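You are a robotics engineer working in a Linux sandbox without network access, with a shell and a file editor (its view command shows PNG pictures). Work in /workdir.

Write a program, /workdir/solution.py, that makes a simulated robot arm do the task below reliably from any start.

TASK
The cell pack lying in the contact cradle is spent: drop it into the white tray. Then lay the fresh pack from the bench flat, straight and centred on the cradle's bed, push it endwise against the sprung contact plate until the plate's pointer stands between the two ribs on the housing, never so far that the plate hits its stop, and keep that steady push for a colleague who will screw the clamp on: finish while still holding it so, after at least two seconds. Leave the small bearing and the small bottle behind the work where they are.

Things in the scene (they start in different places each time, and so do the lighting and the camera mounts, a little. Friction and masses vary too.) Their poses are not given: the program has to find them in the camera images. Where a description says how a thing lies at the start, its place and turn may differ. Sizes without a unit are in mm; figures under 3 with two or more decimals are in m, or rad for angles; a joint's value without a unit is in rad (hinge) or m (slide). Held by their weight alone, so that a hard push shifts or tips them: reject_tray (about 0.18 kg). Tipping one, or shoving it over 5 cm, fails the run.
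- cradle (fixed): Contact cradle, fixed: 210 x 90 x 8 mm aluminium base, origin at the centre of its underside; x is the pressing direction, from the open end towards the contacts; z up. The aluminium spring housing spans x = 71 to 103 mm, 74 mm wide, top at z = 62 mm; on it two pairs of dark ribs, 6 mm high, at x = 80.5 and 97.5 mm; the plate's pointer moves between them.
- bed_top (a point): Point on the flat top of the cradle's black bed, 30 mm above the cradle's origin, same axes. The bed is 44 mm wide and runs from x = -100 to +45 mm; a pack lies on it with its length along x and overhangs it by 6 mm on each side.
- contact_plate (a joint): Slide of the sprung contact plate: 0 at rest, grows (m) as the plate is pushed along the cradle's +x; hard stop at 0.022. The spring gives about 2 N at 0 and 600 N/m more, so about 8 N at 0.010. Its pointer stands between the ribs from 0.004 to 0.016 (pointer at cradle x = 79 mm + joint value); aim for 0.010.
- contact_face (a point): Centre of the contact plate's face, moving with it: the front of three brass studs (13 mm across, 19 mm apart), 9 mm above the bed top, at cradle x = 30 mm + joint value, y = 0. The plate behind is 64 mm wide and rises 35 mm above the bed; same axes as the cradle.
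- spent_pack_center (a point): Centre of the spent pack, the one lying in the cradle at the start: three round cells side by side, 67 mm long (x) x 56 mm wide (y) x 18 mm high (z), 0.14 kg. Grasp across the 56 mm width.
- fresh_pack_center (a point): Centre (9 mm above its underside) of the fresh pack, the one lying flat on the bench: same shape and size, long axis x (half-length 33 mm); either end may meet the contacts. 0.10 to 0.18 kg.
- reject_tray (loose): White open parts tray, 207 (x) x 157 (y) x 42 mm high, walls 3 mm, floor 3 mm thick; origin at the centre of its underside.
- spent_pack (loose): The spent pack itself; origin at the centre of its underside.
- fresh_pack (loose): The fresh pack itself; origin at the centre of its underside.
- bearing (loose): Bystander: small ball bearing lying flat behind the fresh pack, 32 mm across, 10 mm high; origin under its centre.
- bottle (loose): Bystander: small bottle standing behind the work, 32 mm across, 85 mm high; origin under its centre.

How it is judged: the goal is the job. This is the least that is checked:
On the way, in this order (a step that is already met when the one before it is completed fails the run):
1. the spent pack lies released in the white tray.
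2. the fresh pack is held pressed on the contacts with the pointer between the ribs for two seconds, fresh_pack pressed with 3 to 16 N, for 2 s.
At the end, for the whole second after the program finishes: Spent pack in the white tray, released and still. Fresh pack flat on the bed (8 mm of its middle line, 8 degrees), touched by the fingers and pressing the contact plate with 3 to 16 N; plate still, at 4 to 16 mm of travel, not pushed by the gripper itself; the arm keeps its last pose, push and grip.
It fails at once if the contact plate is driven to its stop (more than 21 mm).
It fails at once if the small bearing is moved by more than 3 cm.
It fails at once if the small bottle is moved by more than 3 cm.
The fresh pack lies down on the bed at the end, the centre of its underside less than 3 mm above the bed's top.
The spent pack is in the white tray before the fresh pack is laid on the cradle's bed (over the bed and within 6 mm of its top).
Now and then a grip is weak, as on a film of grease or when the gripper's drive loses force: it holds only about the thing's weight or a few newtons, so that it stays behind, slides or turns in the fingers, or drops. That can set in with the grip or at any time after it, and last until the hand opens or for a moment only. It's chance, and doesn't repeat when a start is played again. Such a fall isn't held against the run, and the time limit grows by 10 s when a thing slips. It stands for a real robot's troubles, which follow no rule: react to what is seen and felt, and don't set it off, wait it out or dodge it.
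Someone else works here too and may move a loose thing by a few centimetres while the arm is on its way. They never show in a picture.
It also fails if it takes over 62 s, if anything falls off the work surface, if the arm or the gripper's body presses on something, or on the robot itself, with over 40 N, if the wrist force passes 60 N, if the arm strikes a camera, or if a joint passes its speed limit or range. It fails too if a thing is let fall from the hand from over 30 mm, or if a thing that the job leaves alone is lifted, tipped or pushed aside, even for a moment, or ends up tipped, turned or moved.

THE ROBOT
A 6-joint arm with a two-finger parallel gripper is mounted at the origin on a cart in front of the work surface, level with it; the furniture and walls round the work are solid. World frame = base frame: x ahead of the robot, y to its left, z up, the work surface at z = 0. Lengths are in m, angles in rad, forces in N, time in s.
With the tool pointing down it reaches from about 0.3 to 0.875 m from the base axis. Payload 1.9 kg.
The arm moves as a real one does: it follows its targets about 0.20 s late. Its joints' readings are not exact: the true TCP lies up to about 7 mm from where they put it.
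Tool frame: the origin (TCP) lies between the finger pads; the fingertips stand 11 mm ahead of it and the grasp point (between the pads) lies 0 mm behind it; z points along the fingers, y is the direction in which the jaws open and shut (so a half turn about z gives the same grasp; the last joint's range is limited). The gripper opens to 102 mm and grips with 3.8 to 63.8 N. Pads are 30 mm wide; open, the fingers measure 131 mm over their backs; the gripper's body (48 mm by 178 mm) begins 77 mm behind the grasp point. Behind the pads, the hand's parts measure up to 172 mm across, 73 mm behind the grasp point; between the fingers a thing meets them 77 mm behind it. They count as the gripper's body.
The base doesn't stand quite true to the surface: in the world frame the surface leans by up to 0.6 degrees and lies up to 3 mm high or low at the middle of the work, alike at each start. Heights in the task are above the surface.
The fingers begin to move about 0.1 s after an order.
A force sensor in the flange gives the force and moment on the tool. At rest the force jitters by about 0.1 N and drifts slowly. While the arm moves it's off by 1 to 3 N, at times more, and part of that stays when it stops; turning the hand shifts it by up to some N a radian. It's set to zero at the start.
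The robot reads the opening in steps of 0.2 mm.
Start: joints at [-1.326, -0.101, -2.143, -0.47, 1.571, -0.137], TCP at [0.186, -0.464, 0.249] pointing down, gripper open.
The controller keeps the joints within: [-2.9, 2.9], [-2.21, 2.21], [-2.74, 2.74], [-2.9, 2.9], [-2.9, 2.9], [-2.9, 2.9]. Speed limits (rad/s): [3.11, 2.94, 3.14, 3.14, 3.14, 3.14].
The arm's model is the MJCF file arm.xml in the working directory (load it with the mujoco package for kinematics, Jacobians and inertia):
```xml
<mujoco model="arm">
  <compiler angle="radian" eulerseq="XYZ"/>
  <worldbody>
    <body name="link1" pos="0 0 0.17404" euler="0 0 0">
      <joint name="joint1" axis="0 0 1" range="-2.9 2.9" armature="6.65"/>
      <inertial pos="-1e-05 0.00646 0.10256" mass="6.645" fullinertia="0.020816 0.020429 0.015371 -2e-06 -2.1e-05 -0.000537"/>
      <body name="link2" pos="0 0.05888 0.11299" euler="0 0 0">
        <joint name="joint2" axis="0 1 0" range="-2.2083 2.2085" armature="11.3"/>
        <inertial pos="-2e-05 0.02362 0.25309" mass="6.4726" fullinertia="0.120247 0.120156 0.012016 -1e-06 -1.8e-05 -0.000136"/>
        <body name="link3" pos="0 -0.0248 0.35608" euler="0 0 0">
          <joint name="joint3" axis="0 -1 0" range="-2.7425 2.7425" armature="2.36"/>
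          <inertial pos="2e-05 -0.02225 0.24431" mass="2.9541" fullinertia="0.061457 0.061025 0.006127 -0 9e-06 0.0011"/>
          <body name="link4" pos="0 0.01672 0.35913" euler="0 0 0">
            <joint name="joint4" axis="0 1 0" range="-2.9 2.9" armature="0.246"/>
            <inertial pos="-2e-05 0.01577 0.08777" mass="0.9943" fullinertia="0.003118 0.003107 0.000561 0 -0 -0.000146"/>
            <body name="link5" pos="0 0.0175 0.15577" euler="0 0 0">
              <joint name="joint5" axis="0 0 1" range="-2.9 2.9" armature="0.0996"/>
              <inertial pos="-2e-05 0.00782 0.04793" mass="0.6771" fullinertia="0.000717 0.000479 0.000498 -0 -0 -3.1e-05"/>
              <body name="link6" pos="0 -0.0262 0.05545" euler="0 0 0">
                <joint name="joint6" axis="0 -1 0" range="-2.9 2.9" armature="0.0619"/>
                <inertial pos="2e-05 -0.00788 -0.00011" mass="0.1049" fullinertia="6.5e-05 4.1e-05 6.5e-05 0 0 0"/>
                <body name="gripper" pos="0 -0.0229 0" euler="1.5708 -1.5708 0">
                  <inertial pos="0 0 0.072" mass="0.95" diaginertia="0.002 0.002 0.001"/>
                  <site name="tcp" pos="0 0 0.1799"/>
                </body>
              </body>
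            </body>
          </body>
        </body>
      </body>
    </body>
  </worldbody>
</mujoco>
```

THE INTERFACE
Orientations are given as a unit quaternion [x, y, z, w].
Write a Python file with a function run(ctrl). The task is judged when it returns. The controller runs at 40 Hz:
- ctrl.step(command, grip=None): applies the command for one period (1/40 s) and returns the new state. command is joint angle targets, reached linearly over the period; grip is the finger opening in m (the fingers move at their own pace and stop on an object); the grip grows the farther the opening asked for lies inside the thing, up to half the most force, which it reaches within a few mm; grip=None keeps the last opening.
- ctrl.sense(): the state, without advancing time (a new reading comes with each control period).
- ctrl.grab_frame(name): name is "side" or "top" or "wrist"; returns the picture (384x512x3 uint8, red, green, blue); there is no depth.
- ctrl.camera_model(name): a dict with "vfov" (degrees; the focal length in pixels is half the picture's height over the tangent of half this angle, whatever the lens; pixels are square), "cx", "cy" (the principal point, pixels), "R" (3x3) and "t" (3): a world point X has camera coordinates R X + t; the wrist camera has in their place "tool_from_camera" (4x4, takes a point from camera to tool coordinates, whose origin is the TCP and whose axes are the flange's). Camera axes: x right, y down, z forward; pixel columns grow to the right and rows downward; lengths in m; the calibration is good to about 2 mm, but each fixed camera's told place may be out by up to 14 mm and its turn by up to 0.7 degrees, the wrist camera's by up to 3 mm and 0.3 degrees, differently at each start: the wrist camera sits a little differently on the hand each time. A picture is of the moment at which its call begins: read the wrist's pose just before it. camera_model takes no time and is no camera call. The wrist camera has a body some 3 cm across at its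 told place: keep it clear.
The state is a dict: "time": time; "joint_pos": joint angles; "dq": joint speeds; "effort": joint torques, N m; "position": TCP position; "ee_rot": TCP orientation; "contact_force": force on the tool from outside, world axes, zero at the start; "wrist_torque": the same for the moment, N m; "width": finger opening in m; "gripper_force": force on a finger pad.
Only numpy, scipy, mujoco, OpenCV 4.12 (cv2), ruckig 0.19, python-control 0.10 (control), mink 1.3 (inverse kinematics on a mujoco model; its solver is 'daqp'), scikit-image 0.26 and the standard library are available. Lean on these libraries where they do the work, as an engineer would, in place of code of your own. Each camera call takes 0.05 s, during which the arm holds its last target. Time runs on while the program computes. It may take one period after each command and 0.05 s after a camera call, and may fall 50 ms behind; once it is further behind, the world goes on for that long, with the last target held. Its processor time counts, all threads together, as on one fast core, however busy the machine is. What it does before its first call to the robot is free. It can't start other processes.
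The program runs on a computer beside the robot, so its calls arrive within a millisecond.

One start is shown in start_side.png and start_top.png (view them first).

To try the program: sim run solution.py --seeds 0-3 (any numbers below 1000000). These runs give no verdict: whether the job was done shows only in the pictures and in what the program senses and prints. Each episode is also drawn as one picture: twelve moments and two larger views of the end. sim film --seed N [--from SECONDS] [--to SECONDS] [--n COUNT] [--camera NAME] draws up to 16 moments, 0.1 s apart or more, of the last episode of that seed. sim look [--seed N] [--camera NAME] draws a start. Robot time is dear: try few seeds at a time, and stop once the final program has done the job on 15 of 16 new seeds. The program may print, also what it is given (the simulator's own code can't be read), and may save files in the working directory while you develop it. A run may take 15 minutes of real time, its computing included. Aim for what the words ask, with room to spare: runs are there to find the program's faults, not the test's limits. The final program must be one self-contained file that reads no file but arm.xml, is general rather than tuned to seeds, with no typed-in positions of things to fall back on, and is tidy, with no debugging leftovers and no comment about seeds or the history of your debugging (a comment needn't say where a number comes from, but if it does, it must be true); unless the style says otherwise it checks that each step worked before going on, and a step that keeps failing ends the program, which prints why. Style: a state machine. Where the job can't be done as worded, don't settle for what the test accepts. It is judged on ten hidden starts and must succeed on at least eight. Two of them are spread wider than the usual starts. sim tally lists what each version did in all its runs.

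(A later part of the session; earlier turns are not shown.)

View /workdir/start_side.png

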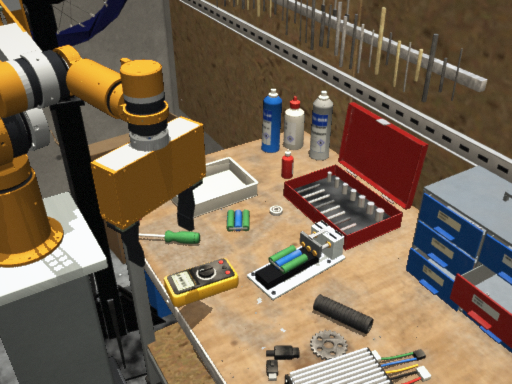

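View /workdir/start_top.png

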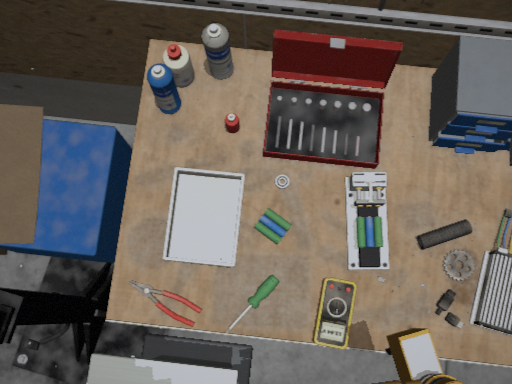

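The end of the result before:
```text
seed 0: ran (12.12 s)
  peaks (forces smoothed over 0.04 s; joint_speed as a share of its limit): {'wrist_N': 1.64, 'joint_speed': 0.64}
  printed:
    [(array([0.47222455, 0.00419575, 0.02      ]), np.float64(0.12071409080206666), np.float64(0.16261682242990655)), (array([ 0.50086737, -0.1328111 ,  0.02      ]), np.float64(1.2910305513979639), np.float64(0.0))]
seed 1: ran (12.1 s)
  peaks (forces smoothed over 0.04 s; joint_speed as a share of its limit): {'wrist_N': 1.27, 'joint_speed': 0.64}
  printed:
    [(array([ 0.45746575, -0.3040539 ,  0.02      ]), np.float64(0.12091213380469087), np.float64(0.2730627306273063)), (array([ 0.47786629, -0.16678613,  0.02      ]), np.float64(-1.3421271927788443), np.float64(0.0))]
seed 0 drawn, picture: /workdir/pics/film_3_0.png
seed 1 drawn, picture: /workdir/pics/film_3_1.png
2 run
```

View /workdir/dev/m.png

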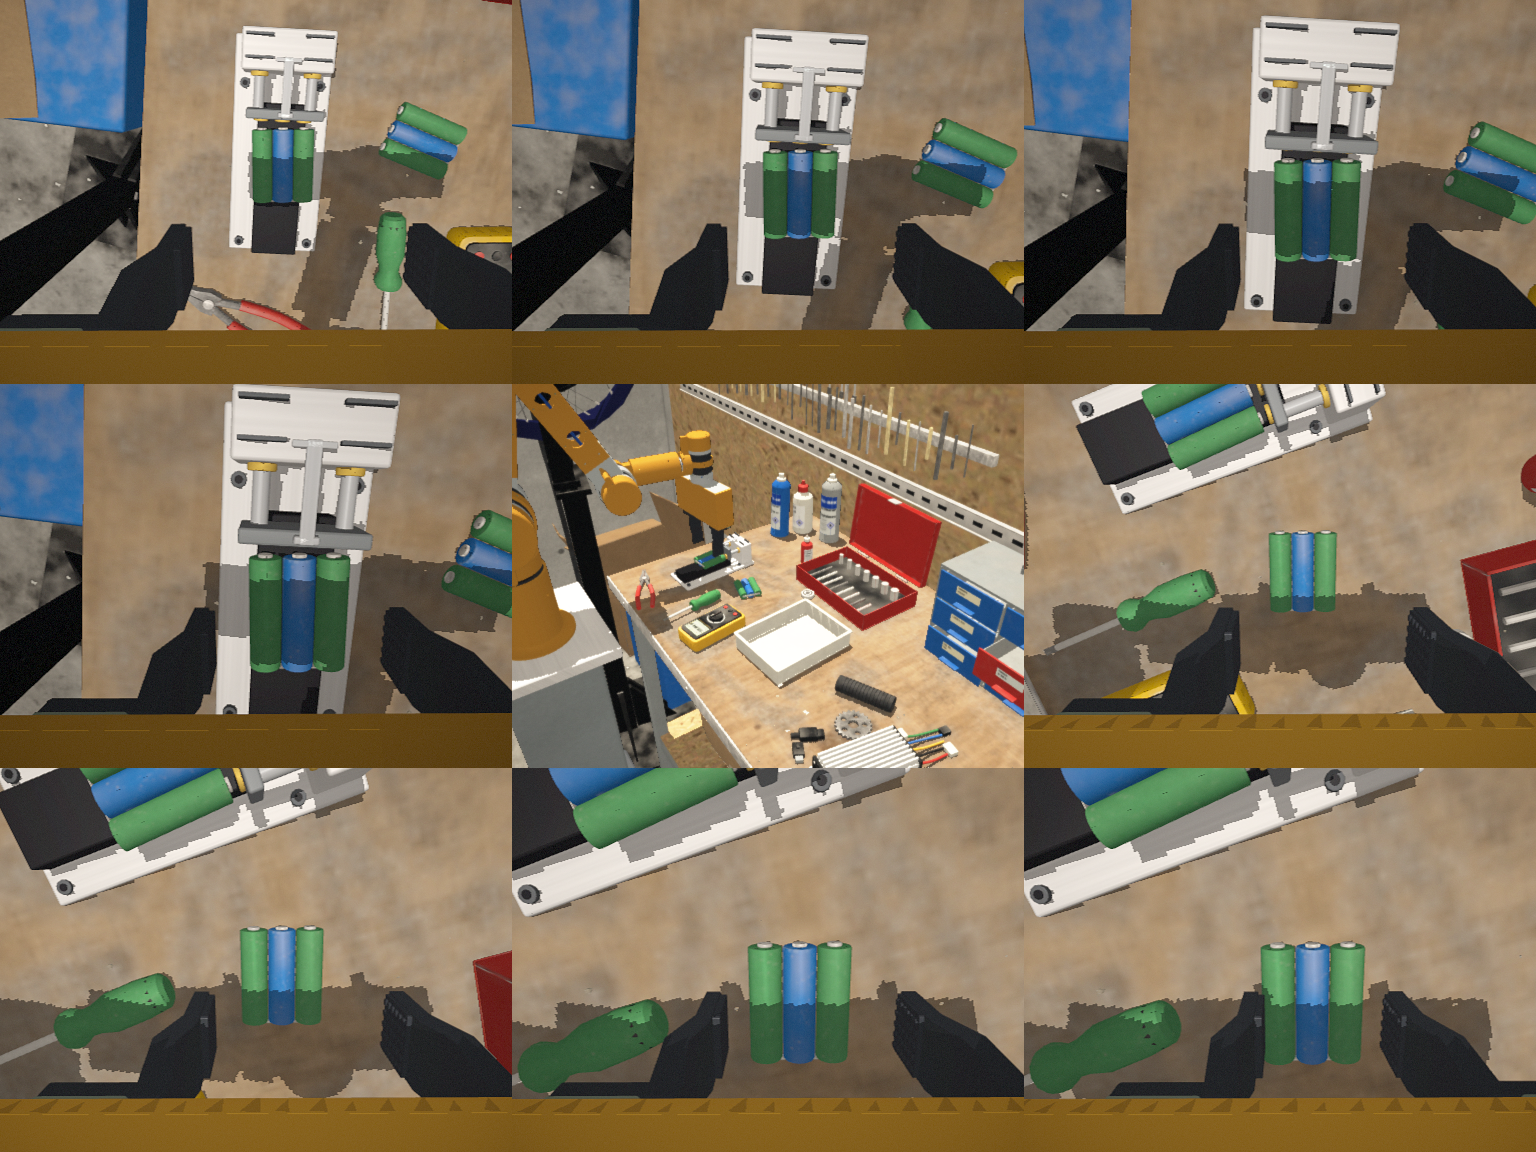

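```bash
cd /workdir; python -c "
import cv2,numpy as np,pickle,glob
ims=[]
for p in sorted(glob.glob('dev/p1_*')):
  fr,log=pickle.load(open(p,'rb'))
  print([f[0] for f in fr], fr[2][2])
  ims.append(cv2.resize(fr[4][4][0:335,200:400,::-1],None,fx=4,fy=4,interpolation=cv2.INTER_CUBIC))
cv2.imwrite('dev/m.png',np.hstack(ims))
"
```

View /workdir/dev/m.png

```bash
cd /workdir; python -c "
import numpy as np,pickle,glob
np.set_printoptions(precision=4,suppress=True,linewidth=200)
fr,log=pickle.load(open(sorted(glob.glob('dev/p1_*'))[0],'rb'))
for p,s in log[::4]: print(round(s['time'],3),p,(s['position']-p[:3])*1000,s['contact_force'].round(2),s['width'],s['gripper_force'])
"
```

```text
['top', 'side', 'c220', 'c0.16', 'c0.12', 'c0.085', 'side', 'top', 'f160', 'f0.1', 'f0.05', 'f56'] {'vfov': 53.742189687184265, 'cx': 259.0110402086832, 'cy': 191.60036328238664, 'tool_from_camera': array([[ 1.26853847e-03, -9.67218698e-01, -2.53941688e-01,
         7.37776779e-02],
       [ 9.99998831e-01,  1.01003630e-03,  1.14833837e-03,
        -1.70838058e-02],
       [-8.54204021e-04, -2.53942848e-01,  9.67218848e-01,
        -1.59254880e-01],
       [ 0.00000000e+00,  0.00000000e+00,  0.00000000e+00,
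         1.00000000e+00]])}
['top', 'side', 'c220', 'c0.16', 'c0.12', 'c0.085', 'side', 'top', 'f160', 'f0.1', 'f0.05', 'f56'] {'vfov': 53.742189687184265, 'cx': 259.0110402086832, 'cy': 191.60036328238664, 'tool_from_camera': array([[ 1.26853847e-03, -9.67218698e-01, -2.53941688e-01,
         7.37778595e-02],
       [ 9.99998831e-01,  1.01003630e-03,  1.14833837e-03,
        -1.70857434e-02],
       [-8.54204021e-04, -2.53942848e-01,  9.67218848e-01,
        -1.59252318e-01],
       [ 0.00000000e+00,  0.00000000e+00,  0.00000000e+00,
         1.00000000e+00]])}
```

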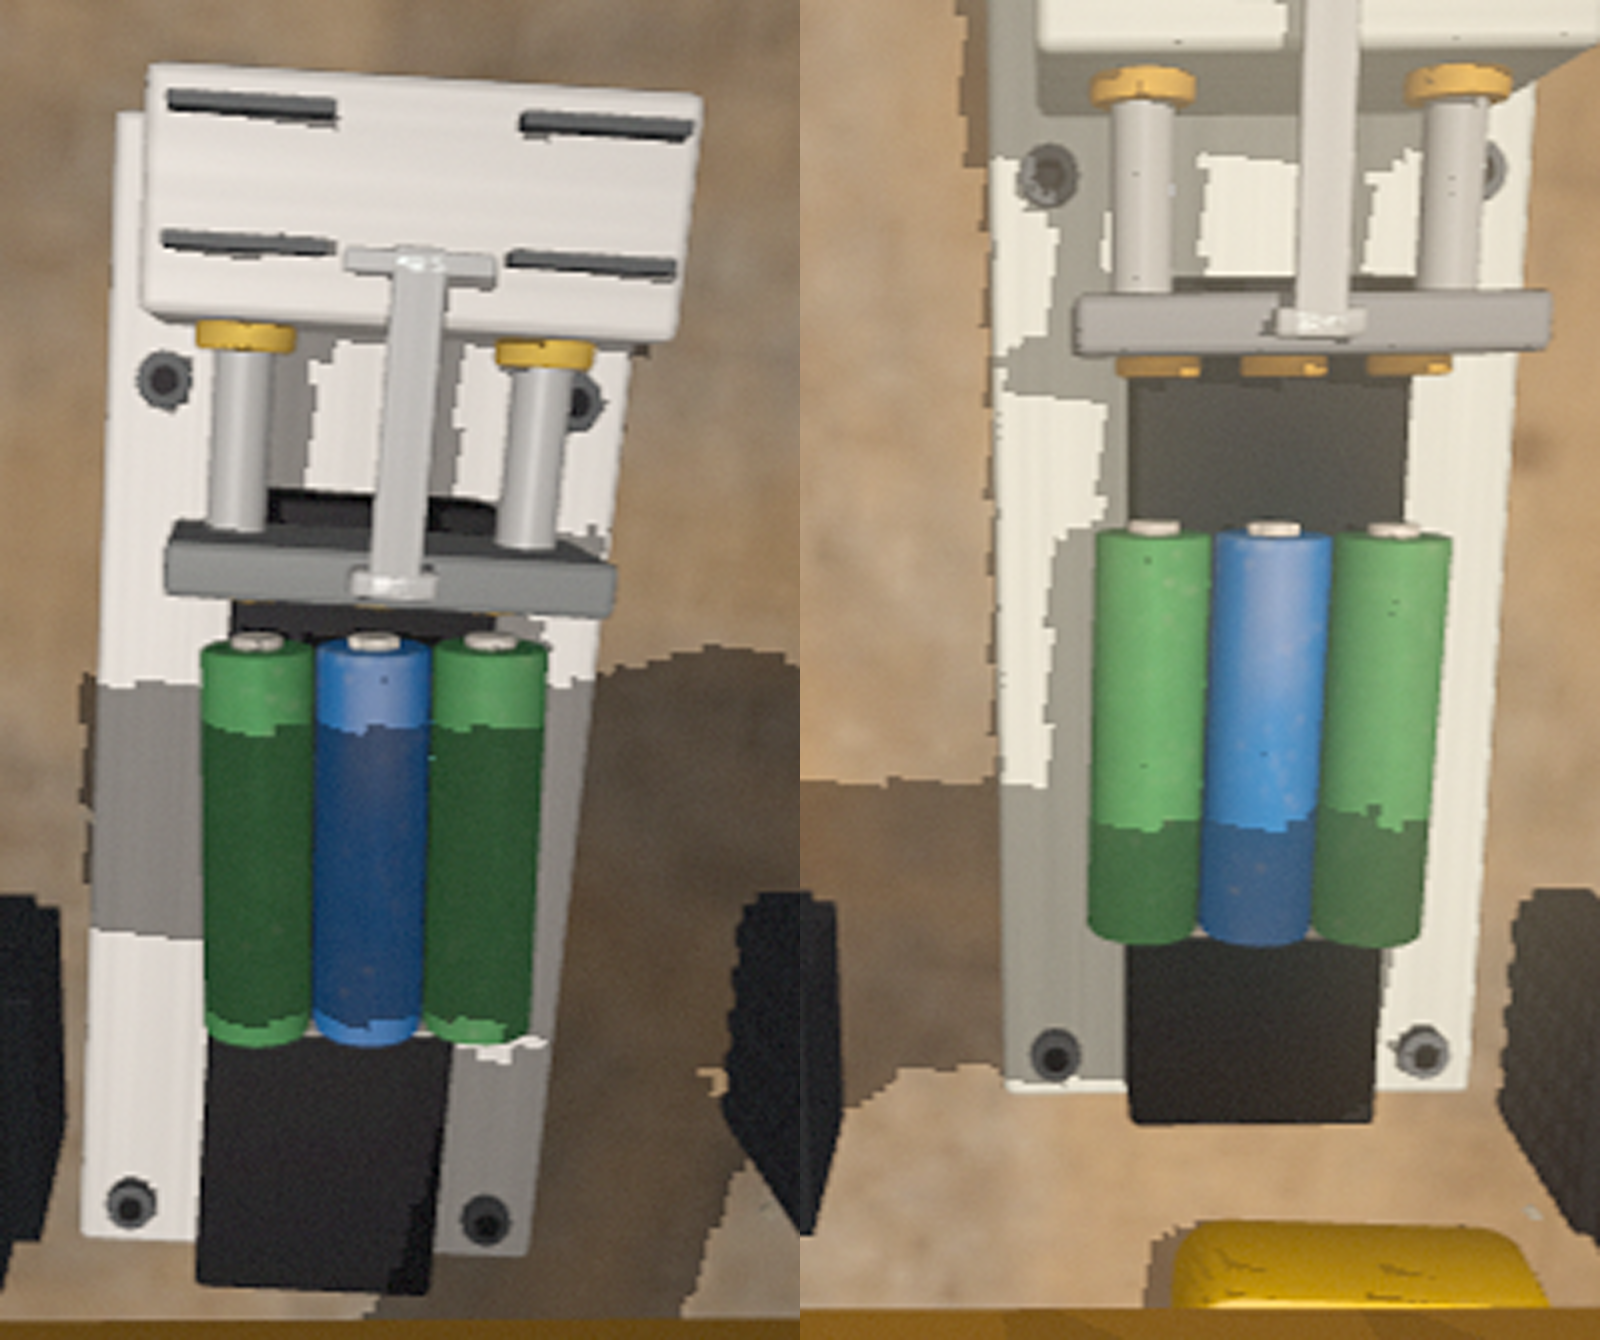

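```text
0.125 [ 0.1863 -0.4638  0.2493 -1.1889] [-0.0204 -0.0311  0.0349] [ 0.09 -0.11  0.13] 0.10197 0.0
0.225 [ 0.1902 -0.4599  0.2475 -1.176 ] [-3.9029 -3.9049  1.8631] [ 0.18  0.04 -0.27] 0.10197 0.0
0.325 [ 0.2065 -0.4431  0.2452 -1.1197] [-18.7539 -19.6235   3.8517] [-1.15 -1.09  0.87] 0.10197 0.0
0.425 [ 0.23   -0.4112  0.243  -1.0154] [-34.0645 -42.354    3.4455] [-2.87 -1.51  1.11] 0.10197 0.0
0.525 [ 0.254  -0.3658  0.2408 -0.8871] [-40.9719 -66.9674   2.9136] [-1.68 -1.24 -2.53] 0.10197 0.0
0.625 [ 0.278  -0.3159  0.2385 -0.7574] [-42.5561 -83.9553   3.6481] [-3.38 -0.5  -1.12] 0.10197 0.0
0.725 [ 0.3019 -0.2659  0.2363 -0.6278] [-42.2387 -91.1806   4.9684] [-4.21 -2.91 -0.27] 0.10197 0.0
0.825 [ 0.3259 -0.2159  0.234  -0.4981] [-41.4079 -94.2009   6.439 ] [-4.82 -1.41  0.33] 0.10197 0.0
0.925 [ 0.3499 -0.1659  0.2318 -0.3684] [-40.6855 -95.5735   7.1891] [-4.03 -1.41 -2.09] 0.10197 0.0
1.025 [ 0.3738 -0.1159  0.2296 -0.2388] [-40.1832 -96.3195   7.438 ] [-1.19  0.6  -0.19] 0.10197 0.0
1.125 [ 0.3978 -0.0673  0.2273 -0.1091] [-40.3701 -95.0444   7.076 ] [-5.28 -0.08 -0.37] 0.10197 0.0
1.225 [ 0.4218 -0.0289  0.2251  0.0105] [-40.9399 -84.2361   6.7791] [-5.1  -1.25 -0.36] 0.10197 0.0
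1.325 [ 0.4427 -0.0054  0.2228  0.0889] [-38.9371 -63.0054   6.6562] [-7.75 -1.26 -0.53] 0.10197 0.0
1.425 [0.4516 0.0035 0.2206 0.1185] [-26.8642 -36.8231   5.8465] [-5.61 -2.07 -2.04] 0.10197 0.0
1.525 [0.4522 0.0042 0.22   0.1207] [-13.0302 -15.1473   2.1295] [-6.74 -1.34  0.37] 0.10197 0.0
1.625 [0.4522 0.0042 0.22   0.1207] [-6.1116 -4.8395 -0.6805] [-6.21 -1.94  0.43] 0.10197 0.0
1.725 [0.4522 0.0042 0.22   0.1207] [-2.7512 -2.1903 -0.0957] [-6.77 -2.66 -0.74] 0.10197 0.0
1.825 [0.4522 0.0042 0.22   0.1207] [-1.046  -1.8746  1.0634] [-6.55 -3.4  -0.05] 0.10197 0.0
1.925 [0.4522 0.0042 0.22   0.1207] [-0.419  -1.5822  1.1292] [-6.11 -3.14 -0.64] 0.10197 0.0
2.075 [0.4523 0.0042 0.22   0.1207] [-0.2206 -0.8771  0.5138] [-6.71 -3.2  -0.81] 0.10197 0.0
2.175 [0.454  0.0042 0.2161 0.1207] [-1.7921 -0.498   4.1664] [-7.3  -3.09 -0.75] 0.10197 0.0
2.275 [0.4562 0.0042 0.2002 0.1207] [-2.2588 -0.3864 19.4025] [-7.4  -2.69  0.78] 0.10197 0.0
2.375 [0.4584 0.0042 0.1786 0.1207] [-1.4952 -0.4212 34.1085] [-7.84 -3.56  1.13] 0.10197 0.0
2.475 [0.4606 0.0042 0.1634 0.1207] [-1.8009 -0.3677 33.2418] [-7.33 -2.95  0.14] 0.10197 0.0
2.575 [0.4622 0.0042 0.16   0.1207] [-2.5898 -0.233  18.0131] [-7.2  -3.58  0.06] 0.10197 0.0
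2.675 [0.4622 0.0042 0.16   0.1207] [-1.9872 -0.1043  5.5671] [-6.57 -2.69 -1.  ] 0.10197 0.0
2.775 [0.4622 0.0042 0.16   0.1207] [-0.8393 -0.1055  1.5597] [-6.61 -3.12 -0.95] 0.089925 0.0
2.875 [0.4622 0.0042 0.16   0.1207] [ 0.2571 -0.1352  1.7163] [-6.82 -3.55 -0.17] 0.08118 0.0
2.975 [0.4622 0.0042 0.16   0.1207] [ 0.5937 -0.1011  1.8433] [-6.82 -3.33  0.14] 0.08019 0.0
3.075 [0.4622 0.0042 0.16   0.1207] [ 0.4496 -0.0655  1.3056] [-6.22 -2.96 -0.07] 0.080025 0.0
3.225 [0.4622 0.0042 0.1592 0.1207] [ 0.2053 -0.0328  1.3906] [-6.39 -3.67  0.08] 0.080025 0.0
3.325 [0.4622 0.0042 0.15   0.1207] [ 0.3656 -0.0509 10.1313] [-6.42 -3.63  0.26] 0.080025 0.0
3.425 [0.4622 0.0042 0.1337 0.1207] [ 1.2029 -0.1644 23.1409] [-7.2  -3.45  1.27] 0.080025 0.0
3.525 [0.4622 0.0042 0.122  0.1207] [ 1.3109 -0.1757 24.3874] [-5.87 -3.06 -0.22] 0.080025 0.0
3.625 [0.4622 0.0042 0.12   0.1207] [ 0.0504 -0.009  12.2972] [-7.17 -3.79 -1.58] 0.080025 0.0
3.725 [0.4622 0.0042 0.12   0.1207] [-1.1995  0.1617  2.8897] [-7.62 -3.42 -0.79] 0.080025 0.0
3.825 [0.4622 0.0042 0.12   0.1207] [-0.602   0.0842  0.7791] [-6.69 -3.56  0.01] 0.080025 0.0
3.925 [0.4622 0.0042 0.12   0.1207] [ 0.3249 -0.048   1.3346] [-7.2  -3.05 -0.12] 0.080025 0.0
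4.025 [0.4622 0.0042 0.12   0.1207] [ 0.5376 -0.0706  1.3894] [-7.25 -2.87  0.1 ] 0.080025 0.0
4.125 [0.4622 0.0042 0.12   0.1207] [ 0.3631 -0.0544  0.9177] [-6.96 -3.36  0.06] 0.080025 0.0
4.275 [0.4622 0.0042 0.118  0.1207] [ 0.1742 -0.023   2.3778] [-6.51 -3.05  0.24] 0.080025 0.0
4.375 [0.4622 0.0042 0.1066 0.1207] [ 0.5655 -0.0735 13.2038] [-7.19 -2.84  0.31] 0.080025 0.0
4.475 [0.4622 0.0042 0.092  0.1207] [ 1.4525 -0.2022 23.1756] [-6.29 -2.35  0.46] 0.080025 0.0
4.575 [0.4622 0.0042 0.0853 0.1207] [ 1.016  -0.1423 18.4441] [-6.62 -2.91 -0.42] 0.080025 0.0
4.675 [0.4622 0.0042 0.085  0.1207] [-0.6921  0.0915  6.6472] [-6.81 -3.76 -0.7 ] 0.080025 0.0
4.775 [0.4622 0.0042 0.085  0.1207] [-1.2577  0.1663  0.9857] [-7.14 -3.88 -0.4 ] 0.080025 0.0
4.875 [0.4622 0.0042 0.085  0.1207] [-0.2013  0.0229  0.8127] [-6.91 -3.63 -0.23] 0.080025 0.0
4.975 [0.4622 0.0042 0.085  0.1207] [ 0.5261 -0.0783  1.3935] [-7.04 -3.31 -0.61] 0.080025 0.0
5.075 [0.4622 0.0042 0.085  0.1207] [ 0.5177 -0.0794  1.1822] [-6.9  -3.51 -0.46] 0.080025 0.0
5.325 [0.4622 0.0042 0.085  0.1207] [ 0.1323 -0.0222  0.2506] [-6.88 -3.32 -0.24] 0.080025 0.0
5.425 [0.4622 0.0042 0.0889 0.1207] [ 0.106  -0.0073 -3.6943] [-7.   -3.4   0.08] 0.080025 0.0
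5.525 [0.4622 0.0042 0.1054 0.1207] [ -0.8163   0.105  -19.7826] [-6.61 -3.82 -0.21] 0.080025 0.0
5.625 [0.4622 0.0042 0.1302 0.1207] [ -2.6694   0.3715 -38.2068] [-7.36 -2.78 -1.9 ] 0.080025 0.0
5.725 [0.4622 0.0042 0.1512 0.1207] [ -1.838    0.2597 -41.9379] [-5.7  -4.37  0.21] 0.080025 0.0
5.825 [0.4622 0.0042 0.1595 0.1207] [  0.3575  -0.041  -27.3528] [-6.18 -4.36  0.34] 0.080025 0.0
5.925 [0.4623 0.0042 0.16   0.1208] [ 1.7613 -0.2128 -9.992 ] [-5.8  -3.21  1.84] 0.080025 0.0
6.025 [0.4648 0.0003 0.16   0.1337] [-1.1579  3.7063 -2.4378] [-6.91 -2.57  0.45] 0.080025 0.0
6.125 [ 0.4686 -0.0128  0.16    0.19  ] [-5.0298 15.9357 -1.427 ] [-7.12 -2.17 -0.66] 0.080025 0.0
6.225 [ 0.4724 -0.0278  0.16    0.2962] [-6.6314 24.4093 -1.2633] [-8.13 -3.92 -0.12] 0.080025 0.0
6.325 [ 0.4762 -0.0429  0.16    0.4507] [-7.1386 27.7598 -1.1612] [-8.31 -4.11  1.33] 0.080025 0.0
6.425 [ 0.4799 -0.0579  0.16    0.6292] [-7.3111 28.8417 -1.1348] [-8.7  -4.08 -1.3 ] 0.080025 0.0
6.525 [ 0.4837 -0.0729  0.16    0.8092] [-7.3568 29.1981 -1.1386] [-8.6  -6.75 -0.55] 0.080025 0.0
6.625 [ 0.4875 -0.088   0.16    0.9864] [-7.363  29.3449 -1.154 ] [-8.18 -6.09  0.19] 0.080025 0.0
6.725 [ 0.4913 -0.103   0.16    1.1344] [-7.3515 29.4159 -1.1652] [-6.16 -7.41  0.75] 0.080025 0.0
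6.825 [ 0.495  -0.118   0.16    1.2333] [-7.3378 29.4553 -1.1903] [-5.36 -8.43  0.09] 0.080025 0.0
6.925 [ 0.4988 -0.1301  0.16    1.2821] [-7.3253 26.5838 -1.2194] [-7.86 -8.13  1.  ] 0.080025 0.0
7.025 [ 0.5009 -0.1328  0.16    1.291 ] [-5.6777 15.4782 -1.3236] [ -5.99 -10.42  -0.12] 0.080025 0.0
7.125 [ 0.5009 -0.1328  0.16    1.291 ] [-2.8862  6.5089 -1.6807] [-6.44 -9.47  0.97] 0.080025 0.0
7.225 [ 0.5009 -0.1328  0.16    1.291 ] [-1.5921  2.8336 -1.8618] [-5.79 -9.34 -0.43] 0.080025 0.0
7.325 [ 0.5009 -0.1328  0.16    1.291 ] [-0.7699  1.6031 -1.1047] [-5.45 -9.62 -0.25] 0.080025 0.0
7.425 [ 0.5009 -0.1328  0.16    1.291 ] [-0.2845  1.0825 -0.5137] [-6.18 -9.55 -0.69] 0.080025 0.0
7.525 [ 0.5009 -0.1328  0.16    1.291 ] [-0.1131  0.7311 -0.2635] [-5.57 -9.5  -0.52] 0.080025 0.0
7.675 [ 0.5009 -0.1328  0.1592  1.291 ] [-0.0435  0.3353  0.748 ] [-5.67 -9.29 -0.45] 0.080025 0.0
7.775 [ 0.5009 -0.1328  0.1496  1.291 ] [-0.0348  0.1977 10.1286] [-5.8  -8.9  -0.68] 0.080025 0.0
7.875 [ 0.5009 -0.1328  0.1293  1.291 ] [ 1.5517 -0.5142 27.8994] [-5.55 -8.9   1.56] 0.080025 0.0
7.975 [ 0.5009 -0.1328  0.1095  1.291 ] [ 1.9528 -0.6929 35.734 ] [ -6.55 -10.12   0.73] 0.080025 0.0
8.075 [ 0.5009 -0.1328  0.1007  1.291 ] [ 1.1708 -0.4081 25.9169] [-5.52 -8.37 -0.41] 0.080025 0.0
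8.175 [ 0.5009 -0.1328  0.1     1.291 ] [-0.4766  0.2132  9.8942] [-6.68 -9.06 -0.55] 0.080025 0.0
8.275 [ 0.5009 -0.1328  0.1     1.291 ] [-0.9877  0.3816  2.1036] [-5.72 -9.64 -0.5 ] 0.080025 0.0
8.375 [ 0.5009 -0.1328  0.1     1.291 ] [-0.0217 -0.0143  1.3944] [ -6.09 -10.29  -0.25] 0.080025 0.0
8.475 [ 0.5009 -0.1328  0.1     1.291 ] [ 0.6594 -0.2869  1.9456] [-6.01 -9.93  0.46] 0.080025 0.0
8.575 [ 0.5009 -0.1328  0.1     1.291 ] [ 0.6035 -0.2769  1.6138] [-5.92 -9.93 -0.14] 0.080025 0.0
8.725 [ 0.5009 -0.1328  0.1     1.291 ] [ 0.2565 -0.1348  0.7235] [-5.61 -9.78  0.16] 0.080025 0.0
8.825 [ 0.5009 -0.1328  0.0961  1.291 ] [ 0.1816 -0.0937  4.2623] [-5.96 -9.68 -0.16] 0.080025 0.0
8.925 [ 0.5009 -0.1328  0.0809  1.291 ] [ 0.7494 -0.3236 18.3381] [-6.28 -9.96  1.33] 0.080025 0.0
9.025 [ 0.5009 -0.1328  0.0621  1.291 ] [ 1.5961 -0.6781 30.2105] [ -6.05 -10.38   1.84] 0.080025 0.0
9.125 [ 0.5009 -0.1328  0.0513  1.291 ] [ 1.1994 -0.5147 26.0891] [-5.4  -9.9   1.45] 0.080025 0.0
9.225 [ 0.5009 -0.1328  0.05    1.291 ] [-0.5019  0.18   11.2103] [ -6.59 -10.19  -1.44] 0.080025 0.0
9.325 [ 0.5009 -0.1328  0.05    1.291 ] [-1.5429  0.602   2.1683] [-5.58 -9.43 -0.69] 0.080025 0.0
9.425 [ 0.5009 -0.1328  0.05    1.291 ] [-0.6512  0.242   0.8576] [-6.07 -9.75  0.19] 0.080025 0.0
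9.525 [ 0.5009 -0.1328  0.05    1.291 ] [ 0.2219 -0.1231  1.5147] [-5.59 -9.86 -0.39] 0.080025 0.0
9.625 [ 0.5009 -0.1328  0.05    1.291 ] [ 0.4141 -0.195   1.4542] [-5.56 -9.79  0.23] 0.080025 0.0
9.725 [ 0.5009 -0.1328  0.05    1.291 ] [ 0.2571 -0.1334  0.9122] [ -6.14 -10.22  -0.45] 0.080025 0.0
9.875 [ 0.5009 -0.1328  0.05    1.291 ] [ 0.0377 -0.0484  0.3116] [ -5.87 -10.     0.11] 0.080025 0.0
9.975 [ 0.5009 -0.1328  0.05    1.291 ] [-0.0346 -0.0036  0.1342] [ -6.1  -10.29   0.4 ] 0.06303 0.0
10.075 [ 0.5009 -0.1328  0.05    1.291 ] [-0.0502 -0.0061  0.0677] [ -6.21 -10.25   0.59] 0.056924999999999996 0.0
10.175 [ 0.5009 -0.1328  0.05    1.291 ] [-0.075 -0.003  0.016] [ -5.65 -10.22   0.43] 0.0561 0.0
10.275 [ 0.5009 -0.1328  0.05    1.291 ] [-0.0914  0.0115 -0.0267] [ -5.77 -10.4    0.49] 0.055935 0.0
10.375 [ 0.5009 -0.1328  0.05    1.291 ] [-0.0984  0.0093 -0.0458] [ -5.66 -10.2    0.6 ] 0.055935 0.0
10.475 [ 0.5009 -0.1328  0.05    1.291 ] [-0.1062  0.0169 -0.0594] [ -5.77 -10.45   0.54] 0.055935 0.0
10.575 [ 0.5009 -0.1328  0.05    1.291 ] [-0.1104  0.011  -0.0679] [ -6.08 -10.22   0.45] 0.055935 0.0
10.675 [ 0.5009 -0.1328  0.05    1.291 ] [-0.1101  0.0201 -0.0684] [ -5.89 -10.04   0.48] 0.055935 0.0
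10.775 [ 0.5009 -0.1328  0.05    1.291 ] [-0.1195  0.0313 -0.082 ] [ -5.67 -10.03   0.37] 0.055935 0.0
```

```bash
cd /workdir; cat > dev/vis.py <<'E'
import itertools
import cv2
import numpy as np
from scipy.ndimage import map_coordinates
from scipy.optimize import least_squares
from scipy.spatial.transform import Rotation

GREEN, BLUE, DARK, PALE = range(4)

def box(x, y, z):
    return np.array(list(itertools.product(x, y, z))) / 1000
def cell(y):
    a = np.linspace(0, 2*np.pi, 32, endpoint=False)
    return np.array([(x, y+9*np.cos(t), 9*np.sin(t)) for x in (-32.5, 32.5) for t in a]) / 1000
PACK = [(cell(0), BLUE), (cell(-19), GREEN), (cell(19), GREEN)]
CRADLE = [(box((71,103),(-37,37),(8,62)), None),(box((30,71),(-32,32),(30,70)), None),
          (box((-100,45),(-22,22),(8,30)), DARK), (box((-105,105),(-45,45),(0,8)), PALE)]
TRAY = [(box((-103.5,103.5),(-78.5,78.5),(0,42)), PALE)]

def place(pose, pts):
    return Rotation.from_euler("ZYX", pose[3:]).apply(pts) + pose[:3]

class View:
    def __init__(s, image, m, st):
        s.image=image
        f=192/np.tan(np.radians(m['vfov'])/2)
        s.K=np.array([[f,0,m['cx']],[0,f,m['cy']],[0,0,1]])
        s.hidden=np.zeros(image.shape[:2],np.uint8)
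        if 'tool_from_camera' in m:
            T=np.eye(4); T[:3,:3]=Rotation.from_quat(st['ee_rot']).as_matrix(); T[:3,3]=st['position']
            s.tool=T
            T=np.linalg.inv(T@m['tool_from_camera']); s.R,s.t=T[:3,:3],T[:3,3]
            s.hidden[316:]=1
            w=st['width']*500
            for sg in (-1,1):
                v=np.vstack([box((-15,15),(sg*w,sg*(w+15)),(11,)),box((-15,15),(sg*w,sg*(w+36)),(-73,))])
                s.hide(s.hidden,v@s.tool[:3,:3].T+s.tool[:3,3])
        else: s.R,s.t=m['R'],m['t']
        r,g,b=image.astype(np.float32).transpose(2,0,1)
        s.cues=np.stack([(g-(r+b)/2)/50,(b-(r+g)/2)/80,-np.log(g+20),3*np.log((b+10)/(r+10))])
    def hide(s,mask,pts):
        cv2.fillConvexPoly(mask,cv2.convexHull(np.round(s.project(pts)).astype(np.int32)),1)
    def project(s,X):
        p=(np.asarray(X)@s.R.T+s.t)@s.K.T; return p[...,:2]/p[...,2:]
    def back(s,uv,z):
        uv=np.atleast_2d(uv); d=np.c_[uv,np.ones(len(uv))]@np.linalg.inv(s.K).T@s.R; C=-s.R.T@s.t
        return C+d*((z-C[2])/d[:,2])[:,None]
    def outline(s,model,pose,spacing=4):
        hidden=s.hidden.copy(); out=[]
        for verts,cue in model:
            W=place(pose,verts); uv=s.project(W)
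            if cue is not None:
                ring=cv2.convexHull(uv.astype(np.float32),returnPoints=False).ravel(); ring=np.r_[ring,ring[0]]
                seg=np.diff(uv[ring],axis=0); L=np.linalg.norm(seg,axis=1); arc=np.r_[0,np.cumsum(L)]
                at=np.arange(spacing/2,arc[-1],spacing); k=np.searchsorted(arc,at)-1
                P=verts[ring[k]]+((at-arc[k])/L[k])[:,None]*(verts[ring[k+1]]-verts[ring[k]])
                N=np.c_[seg[k,1],-seg[k,0]]/L[k,None]
                u,v=np.round(s.project(place(pose,P))).astype(int).T
                ok=(u>2)&(u<509)&(v>2)&(v<381); ok[ok]=hidden[v[ok],u[ok]]==0
                out.append((P[ok],N[ok],np.full(ok.sum(),cue)))
            s.hide(hidden,W)
        return [np.concatenate(c) for c in zip(*out)]
    def sample(s,cue,uv):
        return map_coordinates(s.cues,[np.broadcast_to(cue,uv.shape[:-1]),uv[...,1],uv[...,0]],order=1,mode='nearest')
    def refine(s,model,pose,slack,reaches=(8,5,3,2)):
        pose=np.array(pose,float); prior=pose.copy()
        for reach in reaches:
            P,N,cue=s.outline(model,pose); uv=s.project(place(pose,P))
            d=np.arange(-reach-1,reach+1.01,0.5)
            prof=s.sample(cue[:,None],uv[:,None]+d[None,:,None]*N[:,None])
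            drop=prof[:,:-4]-prof[:,4:]; d=d[2:-2]
            peak=drop.max(1); w=np.maximum(drop-0.7*peak[:,None],0)*(abs(d-d[drop.argmax(1),None])<=1.5)+1e-9
            E=uv+((w@d)/w.sum(1))[:,None]*N; ok=peak>0.2
            def res(p): return np.r_[((s.project(place(p,P[ok]))-E[ok])*N[ok]).sum(1),(p-prior)/slack]
            r=least_squares(res,pose,loss='cauchy',f_scale=reach/3,x_scale=[1e-3]*3+[.02]*3,max_nfev=5); pose=r.x
        e=r.fun[:-6]
        s.dbg=(E[ok],e)
        return pose,(abs(e)<1).sum()/len(P),e
    def packs(s,z):
        r,g,b=s.image.astype(np.float32).transpose(2,0,1); floor=8+0.03*(r+g+b)
        blue=cv2.morphologyEx((b-np.maximum(r,g)>floor).astype(np.uint8),cv2.MORPH_OPEN,np.ones((3,3))); green=(g-np.maximum(r,b)>floor/2).astype(np.float32)
        out=[]
        for c in cv2.findContours(blue,cv2.RETR_EXTERNAL,cv2.CHAIN_APPROX_SIMPLE)[0]:
            (x,y),(a,b_),ang=cv2.minAreaRect(s.back(c[:,0],z+0.005)[:,:2].astype(np.float32))
            if not(0.03<max(a,b_)<0.1 and 0.007<min(a,b_)<0.035): continue
            pose=np.array([x,y,z,np.radians(ang+90*(b_>a)),0,0])
            fl=[map_coordinates(green,s.project(place(pose,box((-16,-8,0,8,16),(sg*19,),(5,)))).T[::-1],order=0).mean() for sg in(-1,1)]
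            if min(fl)>0.5: out.append(pose)
        return out
def draw(v,model,pose,k=3):
    im=cv2.resize(v.image[...,::-1],None,fx=k,fy=k,interpolation=cv2.INTER_CUBIC)
    P,N,c=v.outline(model,pose)
    for p in v.project(place(pose,P)): cv2.circle(im,tuple(np.round((p+.5)*k-.5).astype(int)),1,(0,0,255),-1)
    return im
E
cat > dev/t1.py <<'E'
import sys,pickle,glob,time; sys.path.insert(0,'dev')
from vis import *
np.set_printoptions(precision=2,suppress=True,linewidth=200)
U=np.array([1e3]*3+[57.3]*3)
SL=np.array([.05,.05,.05,1,.1,.1])
for p in sorted(glob.glob('dev/p1_*')):
    fr,log=pickle.load(open(p,'rb'))
    for tag,name,m,st,im in fr:
        if name=='side': continue
        v=View(im,m,st)
        for q in v.packs(0.039 if tag[0]=='c' else 0.009):
            t=time.time(); po,sc,e=v.refine(PACK,q,SL); 
            print(tag,q*U,po*U,round(sc,2),len(e),e.mean().round(2),e.std().round(2),round(time.time()-t,3))
E
python dev/t1.py
```

```text
top [473.53   5.53   9.     6.66   0.     0.  ] [474.68   7.12  -0.76   6.91   1.18  -2.54] 0.98 48 -0.05 0.35 0.013
top [ 501.9  -132.48    9.     74.47    0.      0.  ] [ 505.57 -131.92  -12.66   74.12    1.56    1.31] 1.0 47 0.01 0.15 0.011
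c220 [461.77  -0.51  39.     6.5    0.     0.  ] [461.08  -0.83  36.77   7.1    0.69   3.14] 1.0 127 -0.11 0.3 0.013
c220 [ 498.54 -120.99   39.     74.72    0.      0.  ] [ 496.23 -136.53    6.     74.71    0.61   -0.33] 0.96 120 -0.05 0.24 0.01
c0.16 [461.39  -0.61  39.     7.15   0.     0.  ] [460.67  -1.27  37.6    7.07   0.31   2.28] 0.93 157 -0.13 0.48 0.014
c0.16 [ 499.95 -118.55   39.     74.8     0.      0.  ] [ 495.92 -136.92    6.93   74.74    1.06    0.01] 0.97 148 -0.11 0.2 0.011
c0.12 [461.13  -0.89  39.     7.13   0.     0.  ] [460.94  -1.47  38.71   6.9    1.62   2.13] 0.93 186 -0.11 0.58 0.014
c0.12 [ 501.11 -114.01   39.     74.57    0.      0.  ] [ 497.93 -129.75    8.25   74.72   -0.36    4.34] 0.72 114 -0.06 0.41 0.011
c0.085 [461.02  -1.09  39.     7.12   0.     0.  ] [461.27  -1.58  39.97   6.99   0.87   1.75] 0.94 205 -0.19 0.52 0.015
top [ 501.9  -132.78    9.     73.78    0.      0.  ] [ 505.2  -131.95  -10.25   74.23    1.44    1.44] 1.0 48 0.01 0.14 0.012
f160 [ 498.95 -135.46    9.     75.21    0.      0.  ] [ 499.06 -136.56    7.36   74.8     2.03    0.15] 0.97 147 -0.04 0.34 0.014
f160 [459.79   4.55   9.     7.11   0.     0.  ] [455.57   3.48  14.39   6.6   -0.37   2.09] 0.24 125 -0.35 1.52 0.008
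f0.1 [ 498.86 -136.02    9.     74.61    0.      0.  ] [ 499.08 -136.36    9.05   74.56    1.74    1.36] 0.95 177 -0.01 0.49 0.014
f0.05 [ 498.76 -136.68    9.     74.51    0.      0.  ] [ 499.07 -136.22   10.23   74.65    1.4     0.82] 0.95 214 -0.15 0.44 0.015
f56 [ 498.76 -136.51    9.     75.1     0.      0.  ] [ 499.06 -136.27   10.07   74.69    1.35    0.54] 0.87 215 0.0 0.74 0.016
top [ 459.04 -305.31    9.      6.26    0.      0.  ] [ 461.04 -307.45   -8.75    6.55    0.86    3.17] 1.0 47 -0.01 0.24 0.013
top [ 479.33 -166.38    9.    103.07    0.      0.  ] [ 483.62 -166.25  -21.5   102.97   -1.5     2.18] 1.0 43 0.01 0.16 0.012
c220 [ 466.08 -321.66   39.      6.35    0.      0.  ] [ 466.51 -322.06   39.36    6.28    0.19    3.94] 1.0 125 -0.01 0.23 0.014
c220 [ 493.24 -191.53   39.    102.8     0.      0.  ] [ 491.64 -181.86    4.12  102.78    2.13   -0.26] 0.95 132 0.01 0.32 0.012
c0.16 [ 466.15 -321.61   39.      6.09    0.      0.  ] [ 465.93 -322.19   39.32    6.      1.7     2.26] 1.0 158 -0.07 0.27 0.014
c0.16 [ 494.28 -192.62   39.    102.81    0.      0.  ] [ 490.98 -181.08    4.89  102.94    7.5     0.78] 0.96 151 -0.19 0.44 0.012
c0.12 [ 465.39 -321.68   39.      6.09    0.      0.  ] [ 465.96 -322.12   40.43    5.95    1.81    2.17] 0.97 192 -0.07 0.37 0.015
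c0.12 [ 494.52 -193.81   39.    102.8     0.      0.  ] [ 491.11 -182.26    8.08  102.89    5.24   -1.03] 0.97 178 -0.11 0.48 0.011
c0.085 [ 465.29 -321.73   39.      5.98    0.      0.  ] [ 465.97 -322.09   41.24    6.05    1.01    1.79] 0.95 219 -0.05 0.53 0.016
c0.085 [ 494.82 -195.19   39.    102.7     0.      0.  ] [ 490.99 -187.25    7.39  102.4     8.63   -3.41] 0.12 151 -0.23 1.58 0.009
top [ 479.33 -166.38    9.    103.07    0.      0.  ] [ 484.14 -165.75  -26.23  102.54    0.51    1.4 ] 0.95 44 0.01 0.36 0.012
f160 [ 493.4  -182.57    9.    102.99    0.      0.  ] [ 493.29 -182.36    7.07  102.8     0.1    -0.17] 1.0 150 -0.06 0.17 0.014
f0.1 [ 492.97 -182.54    9.    103.03    0.      0.  ] [ 493.02 -182.6     8.24  102.79   -0.93   -0.42] 1.0 183 -0.09 0.21 0.015
f0.05 [ 492.74 -182.49    9.    102.99    0.      0.  ] [ 492.7  -182.54    8.94  102.82   -0.38   -0.08] 0.98 225 -0.15 0.34 0.016
f56 [ 492.82 -182.4     9.    102.95    0.      0.  ] [ 492.65 -182.41    8.89  102.9     0.31    0.  ] 0.98 211 -0.17 0.32 0.015
```

```bash
cd /workdir; cat > dev/t2.py <<'E'
import sys,pickle,glob,time; sys.path.insert(0,'dev')
from vis import *
np.set_printoptions(precision=2,suppress=True,linewidth=200)
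U=np.array([1e3]*3+[57.3]*3)
SL=np.array([.05,.05,.05,1,.1,.1])
ims=[];orth=[]
for p,(dx,dyaw) in zip(sorted(glob.glob('dev/p1_*')),((0.010,-0.05),(0.033,0))):
    fr,log=pickle.load(open(p,'rb'))
    c=None
    for tag,name,m,st,im in fr[2:6]:
        v=View(im,m,st)
        q=min(v.packs(0.039),key=lambda q:np.linalg.norm(q[:2]-st['position'][:2]))
        po,sc,e=v.refine(PACK,q,SL)
        v.hide(v.hidden,place(po,box((-34,34),(-29,29),(-5,7))))
        if c is None: c=np.r_[place(po,[dx,0,0])[:2],0,po[3]+dyaw,0,0]
        c,sc,e=v.refine(CRADLE,c,np.array([.05,.05,.05,1,.01,.01]),(10,8,5,3,2))
        print(tag,c*U,sc,e.mean(),e.std())
        if tag=='c0.12' : ims.append(draw(v,CRADLE+PACK[:0],c)[:1000,550:1250])
        if tag in('c220','c0.16'):
          row=[]
          for z in (0.008,0.065,0.068):
            X,Y=np.meshgrid(np.arange(110,20,-.2),np.arange(50,-50,-.2),indexing='ij')
            uv=v.project(place(c,np.c_[X.ravel()/1e3,Y.ravel()/1e3,np.full(X.size,z)])).reshape(*X.shape,2).astype(np.float32)
            o=cv2.remap(im[...,::-1],uv[...,0],uv[...,1],cv2.INTER_CUBIC)
            o[::50,::5]=(0,0,255); o[::5,::50]=(0,0,255)
            row.append(o)
          orth.append(np.hstack(row))
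cv2.imwrite('dev/m.png',np.hstack(ims)); cv2.imwrite('dev/o.png',np.vstack(orth[:3]))
E
python dev/t2.py
```

View /workdir/dev/m.png

View /workdir/dev/o.png

```text
c220 [471.85   3.54   3.15   3.91  -0.08  -0.11] 1.0 0.0193161996447432 0.21155919462316675
c0.16 [471.63   3.18   2.95   3.89  -0.17   0.14] 0.9935897435897436 0.024740636345971966 0.22406083332059276
c0.12 [471.3    2.89   2.63   3.89  -0.2   -0.12] 1.0 0.03221603506316907 0.22945039498446568
c0.085 [470.93   2.64   2.38   3.89  -0.12  -0.16] 0.9918032786885246 0.02207388310892852 0.20798646399727694
c220 [ 499.32 -318.45    0.      6.28    0.      0.  ] 0.2907801418439716 -0.30595624856965997 1.419327360903528
c0.16 [ 499.36 -318.82    0.08    7.03    0.06    0.03] 0.4573170731707317 -0.4902919093513924 0.9465021336929057
c0.12 [ 492.86 -319.72    3.17    7.58   -0.1    -0.52] 0.9891304347826086 0.05216797066443093 0.2555447063509132
c0.085 [ 492.53 -319.79    3.15    7.56   -0.2    -0.51] 1.0 0.06854766994802414 0.27415243168431297
```

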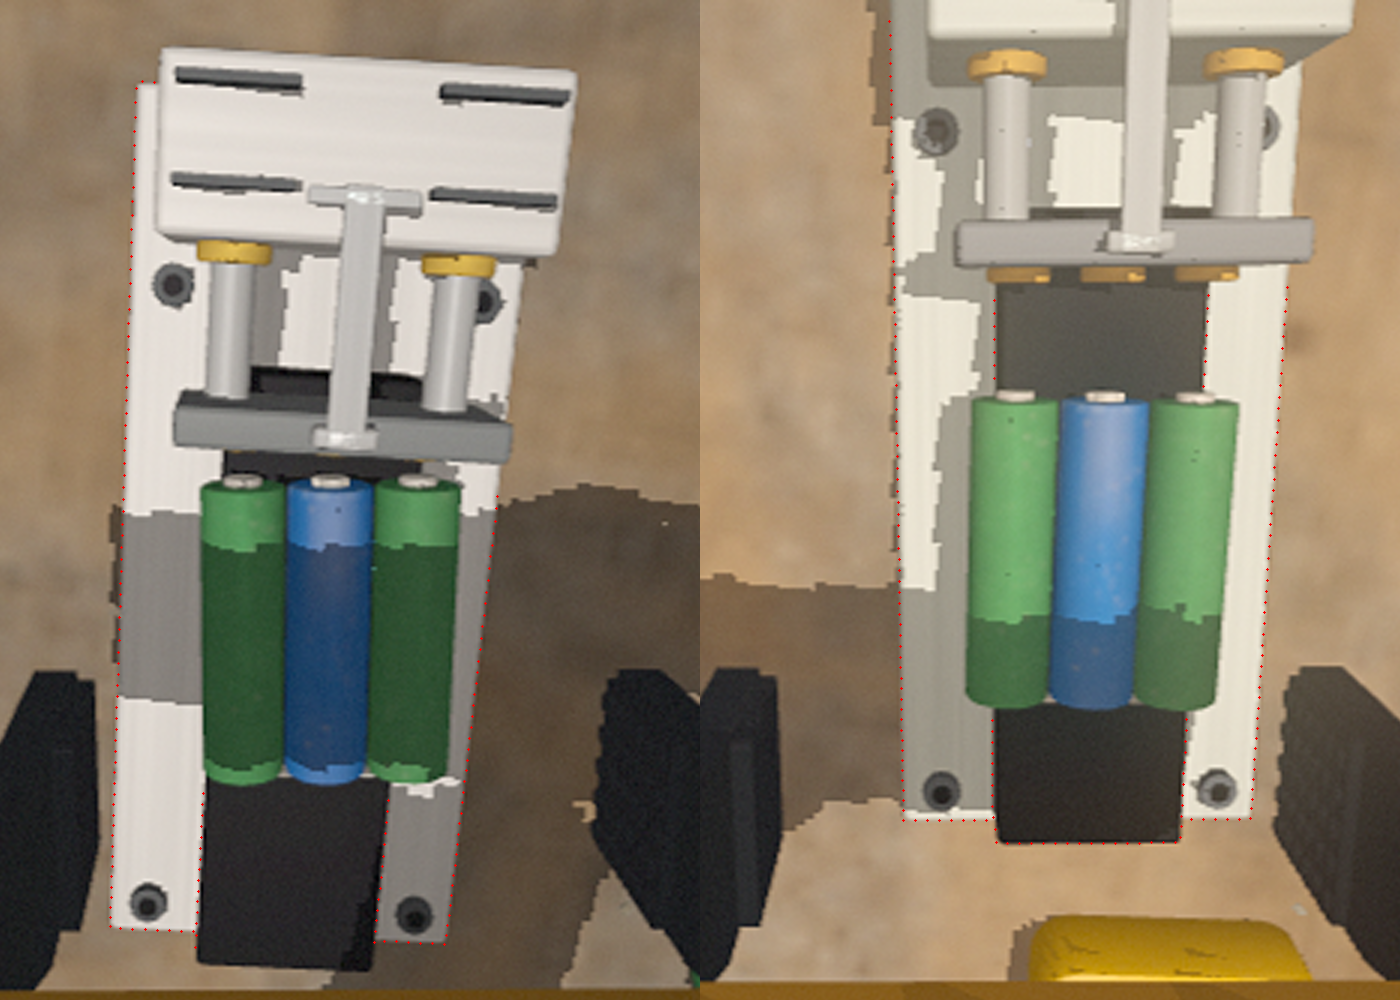

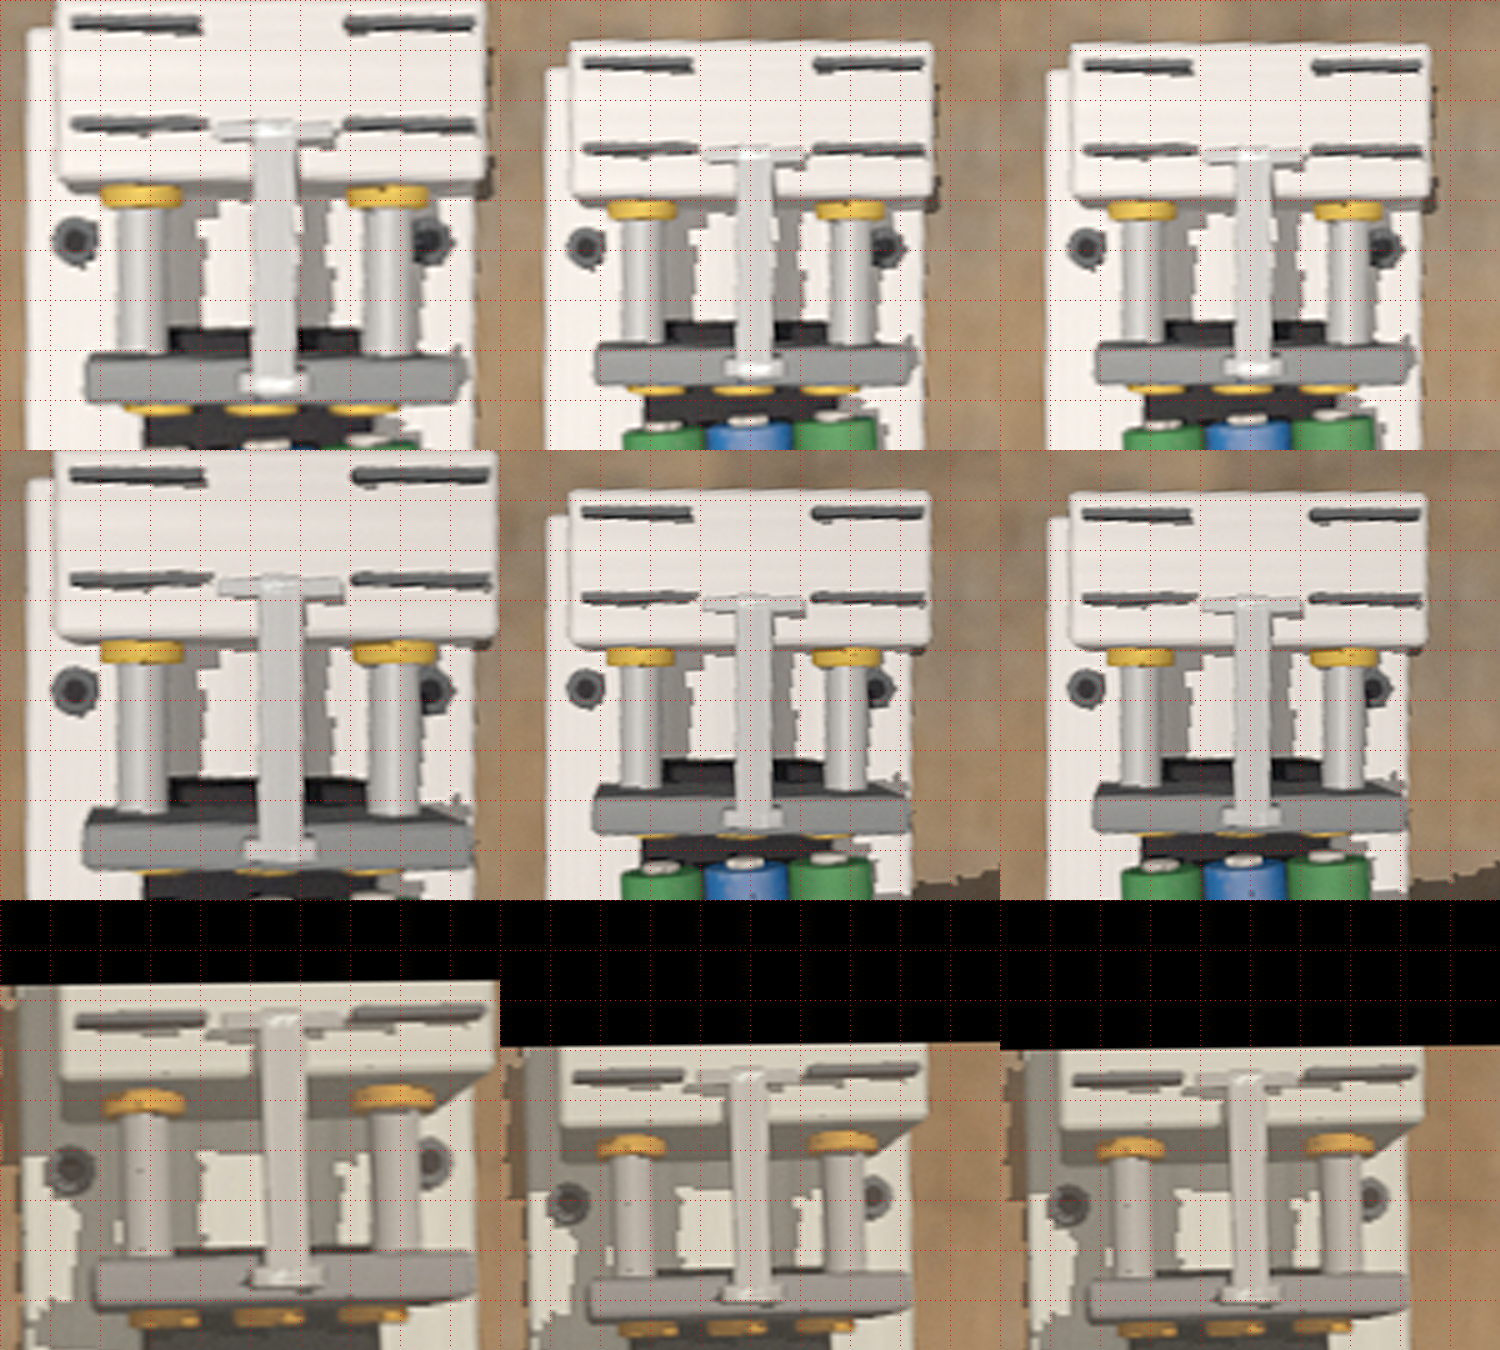

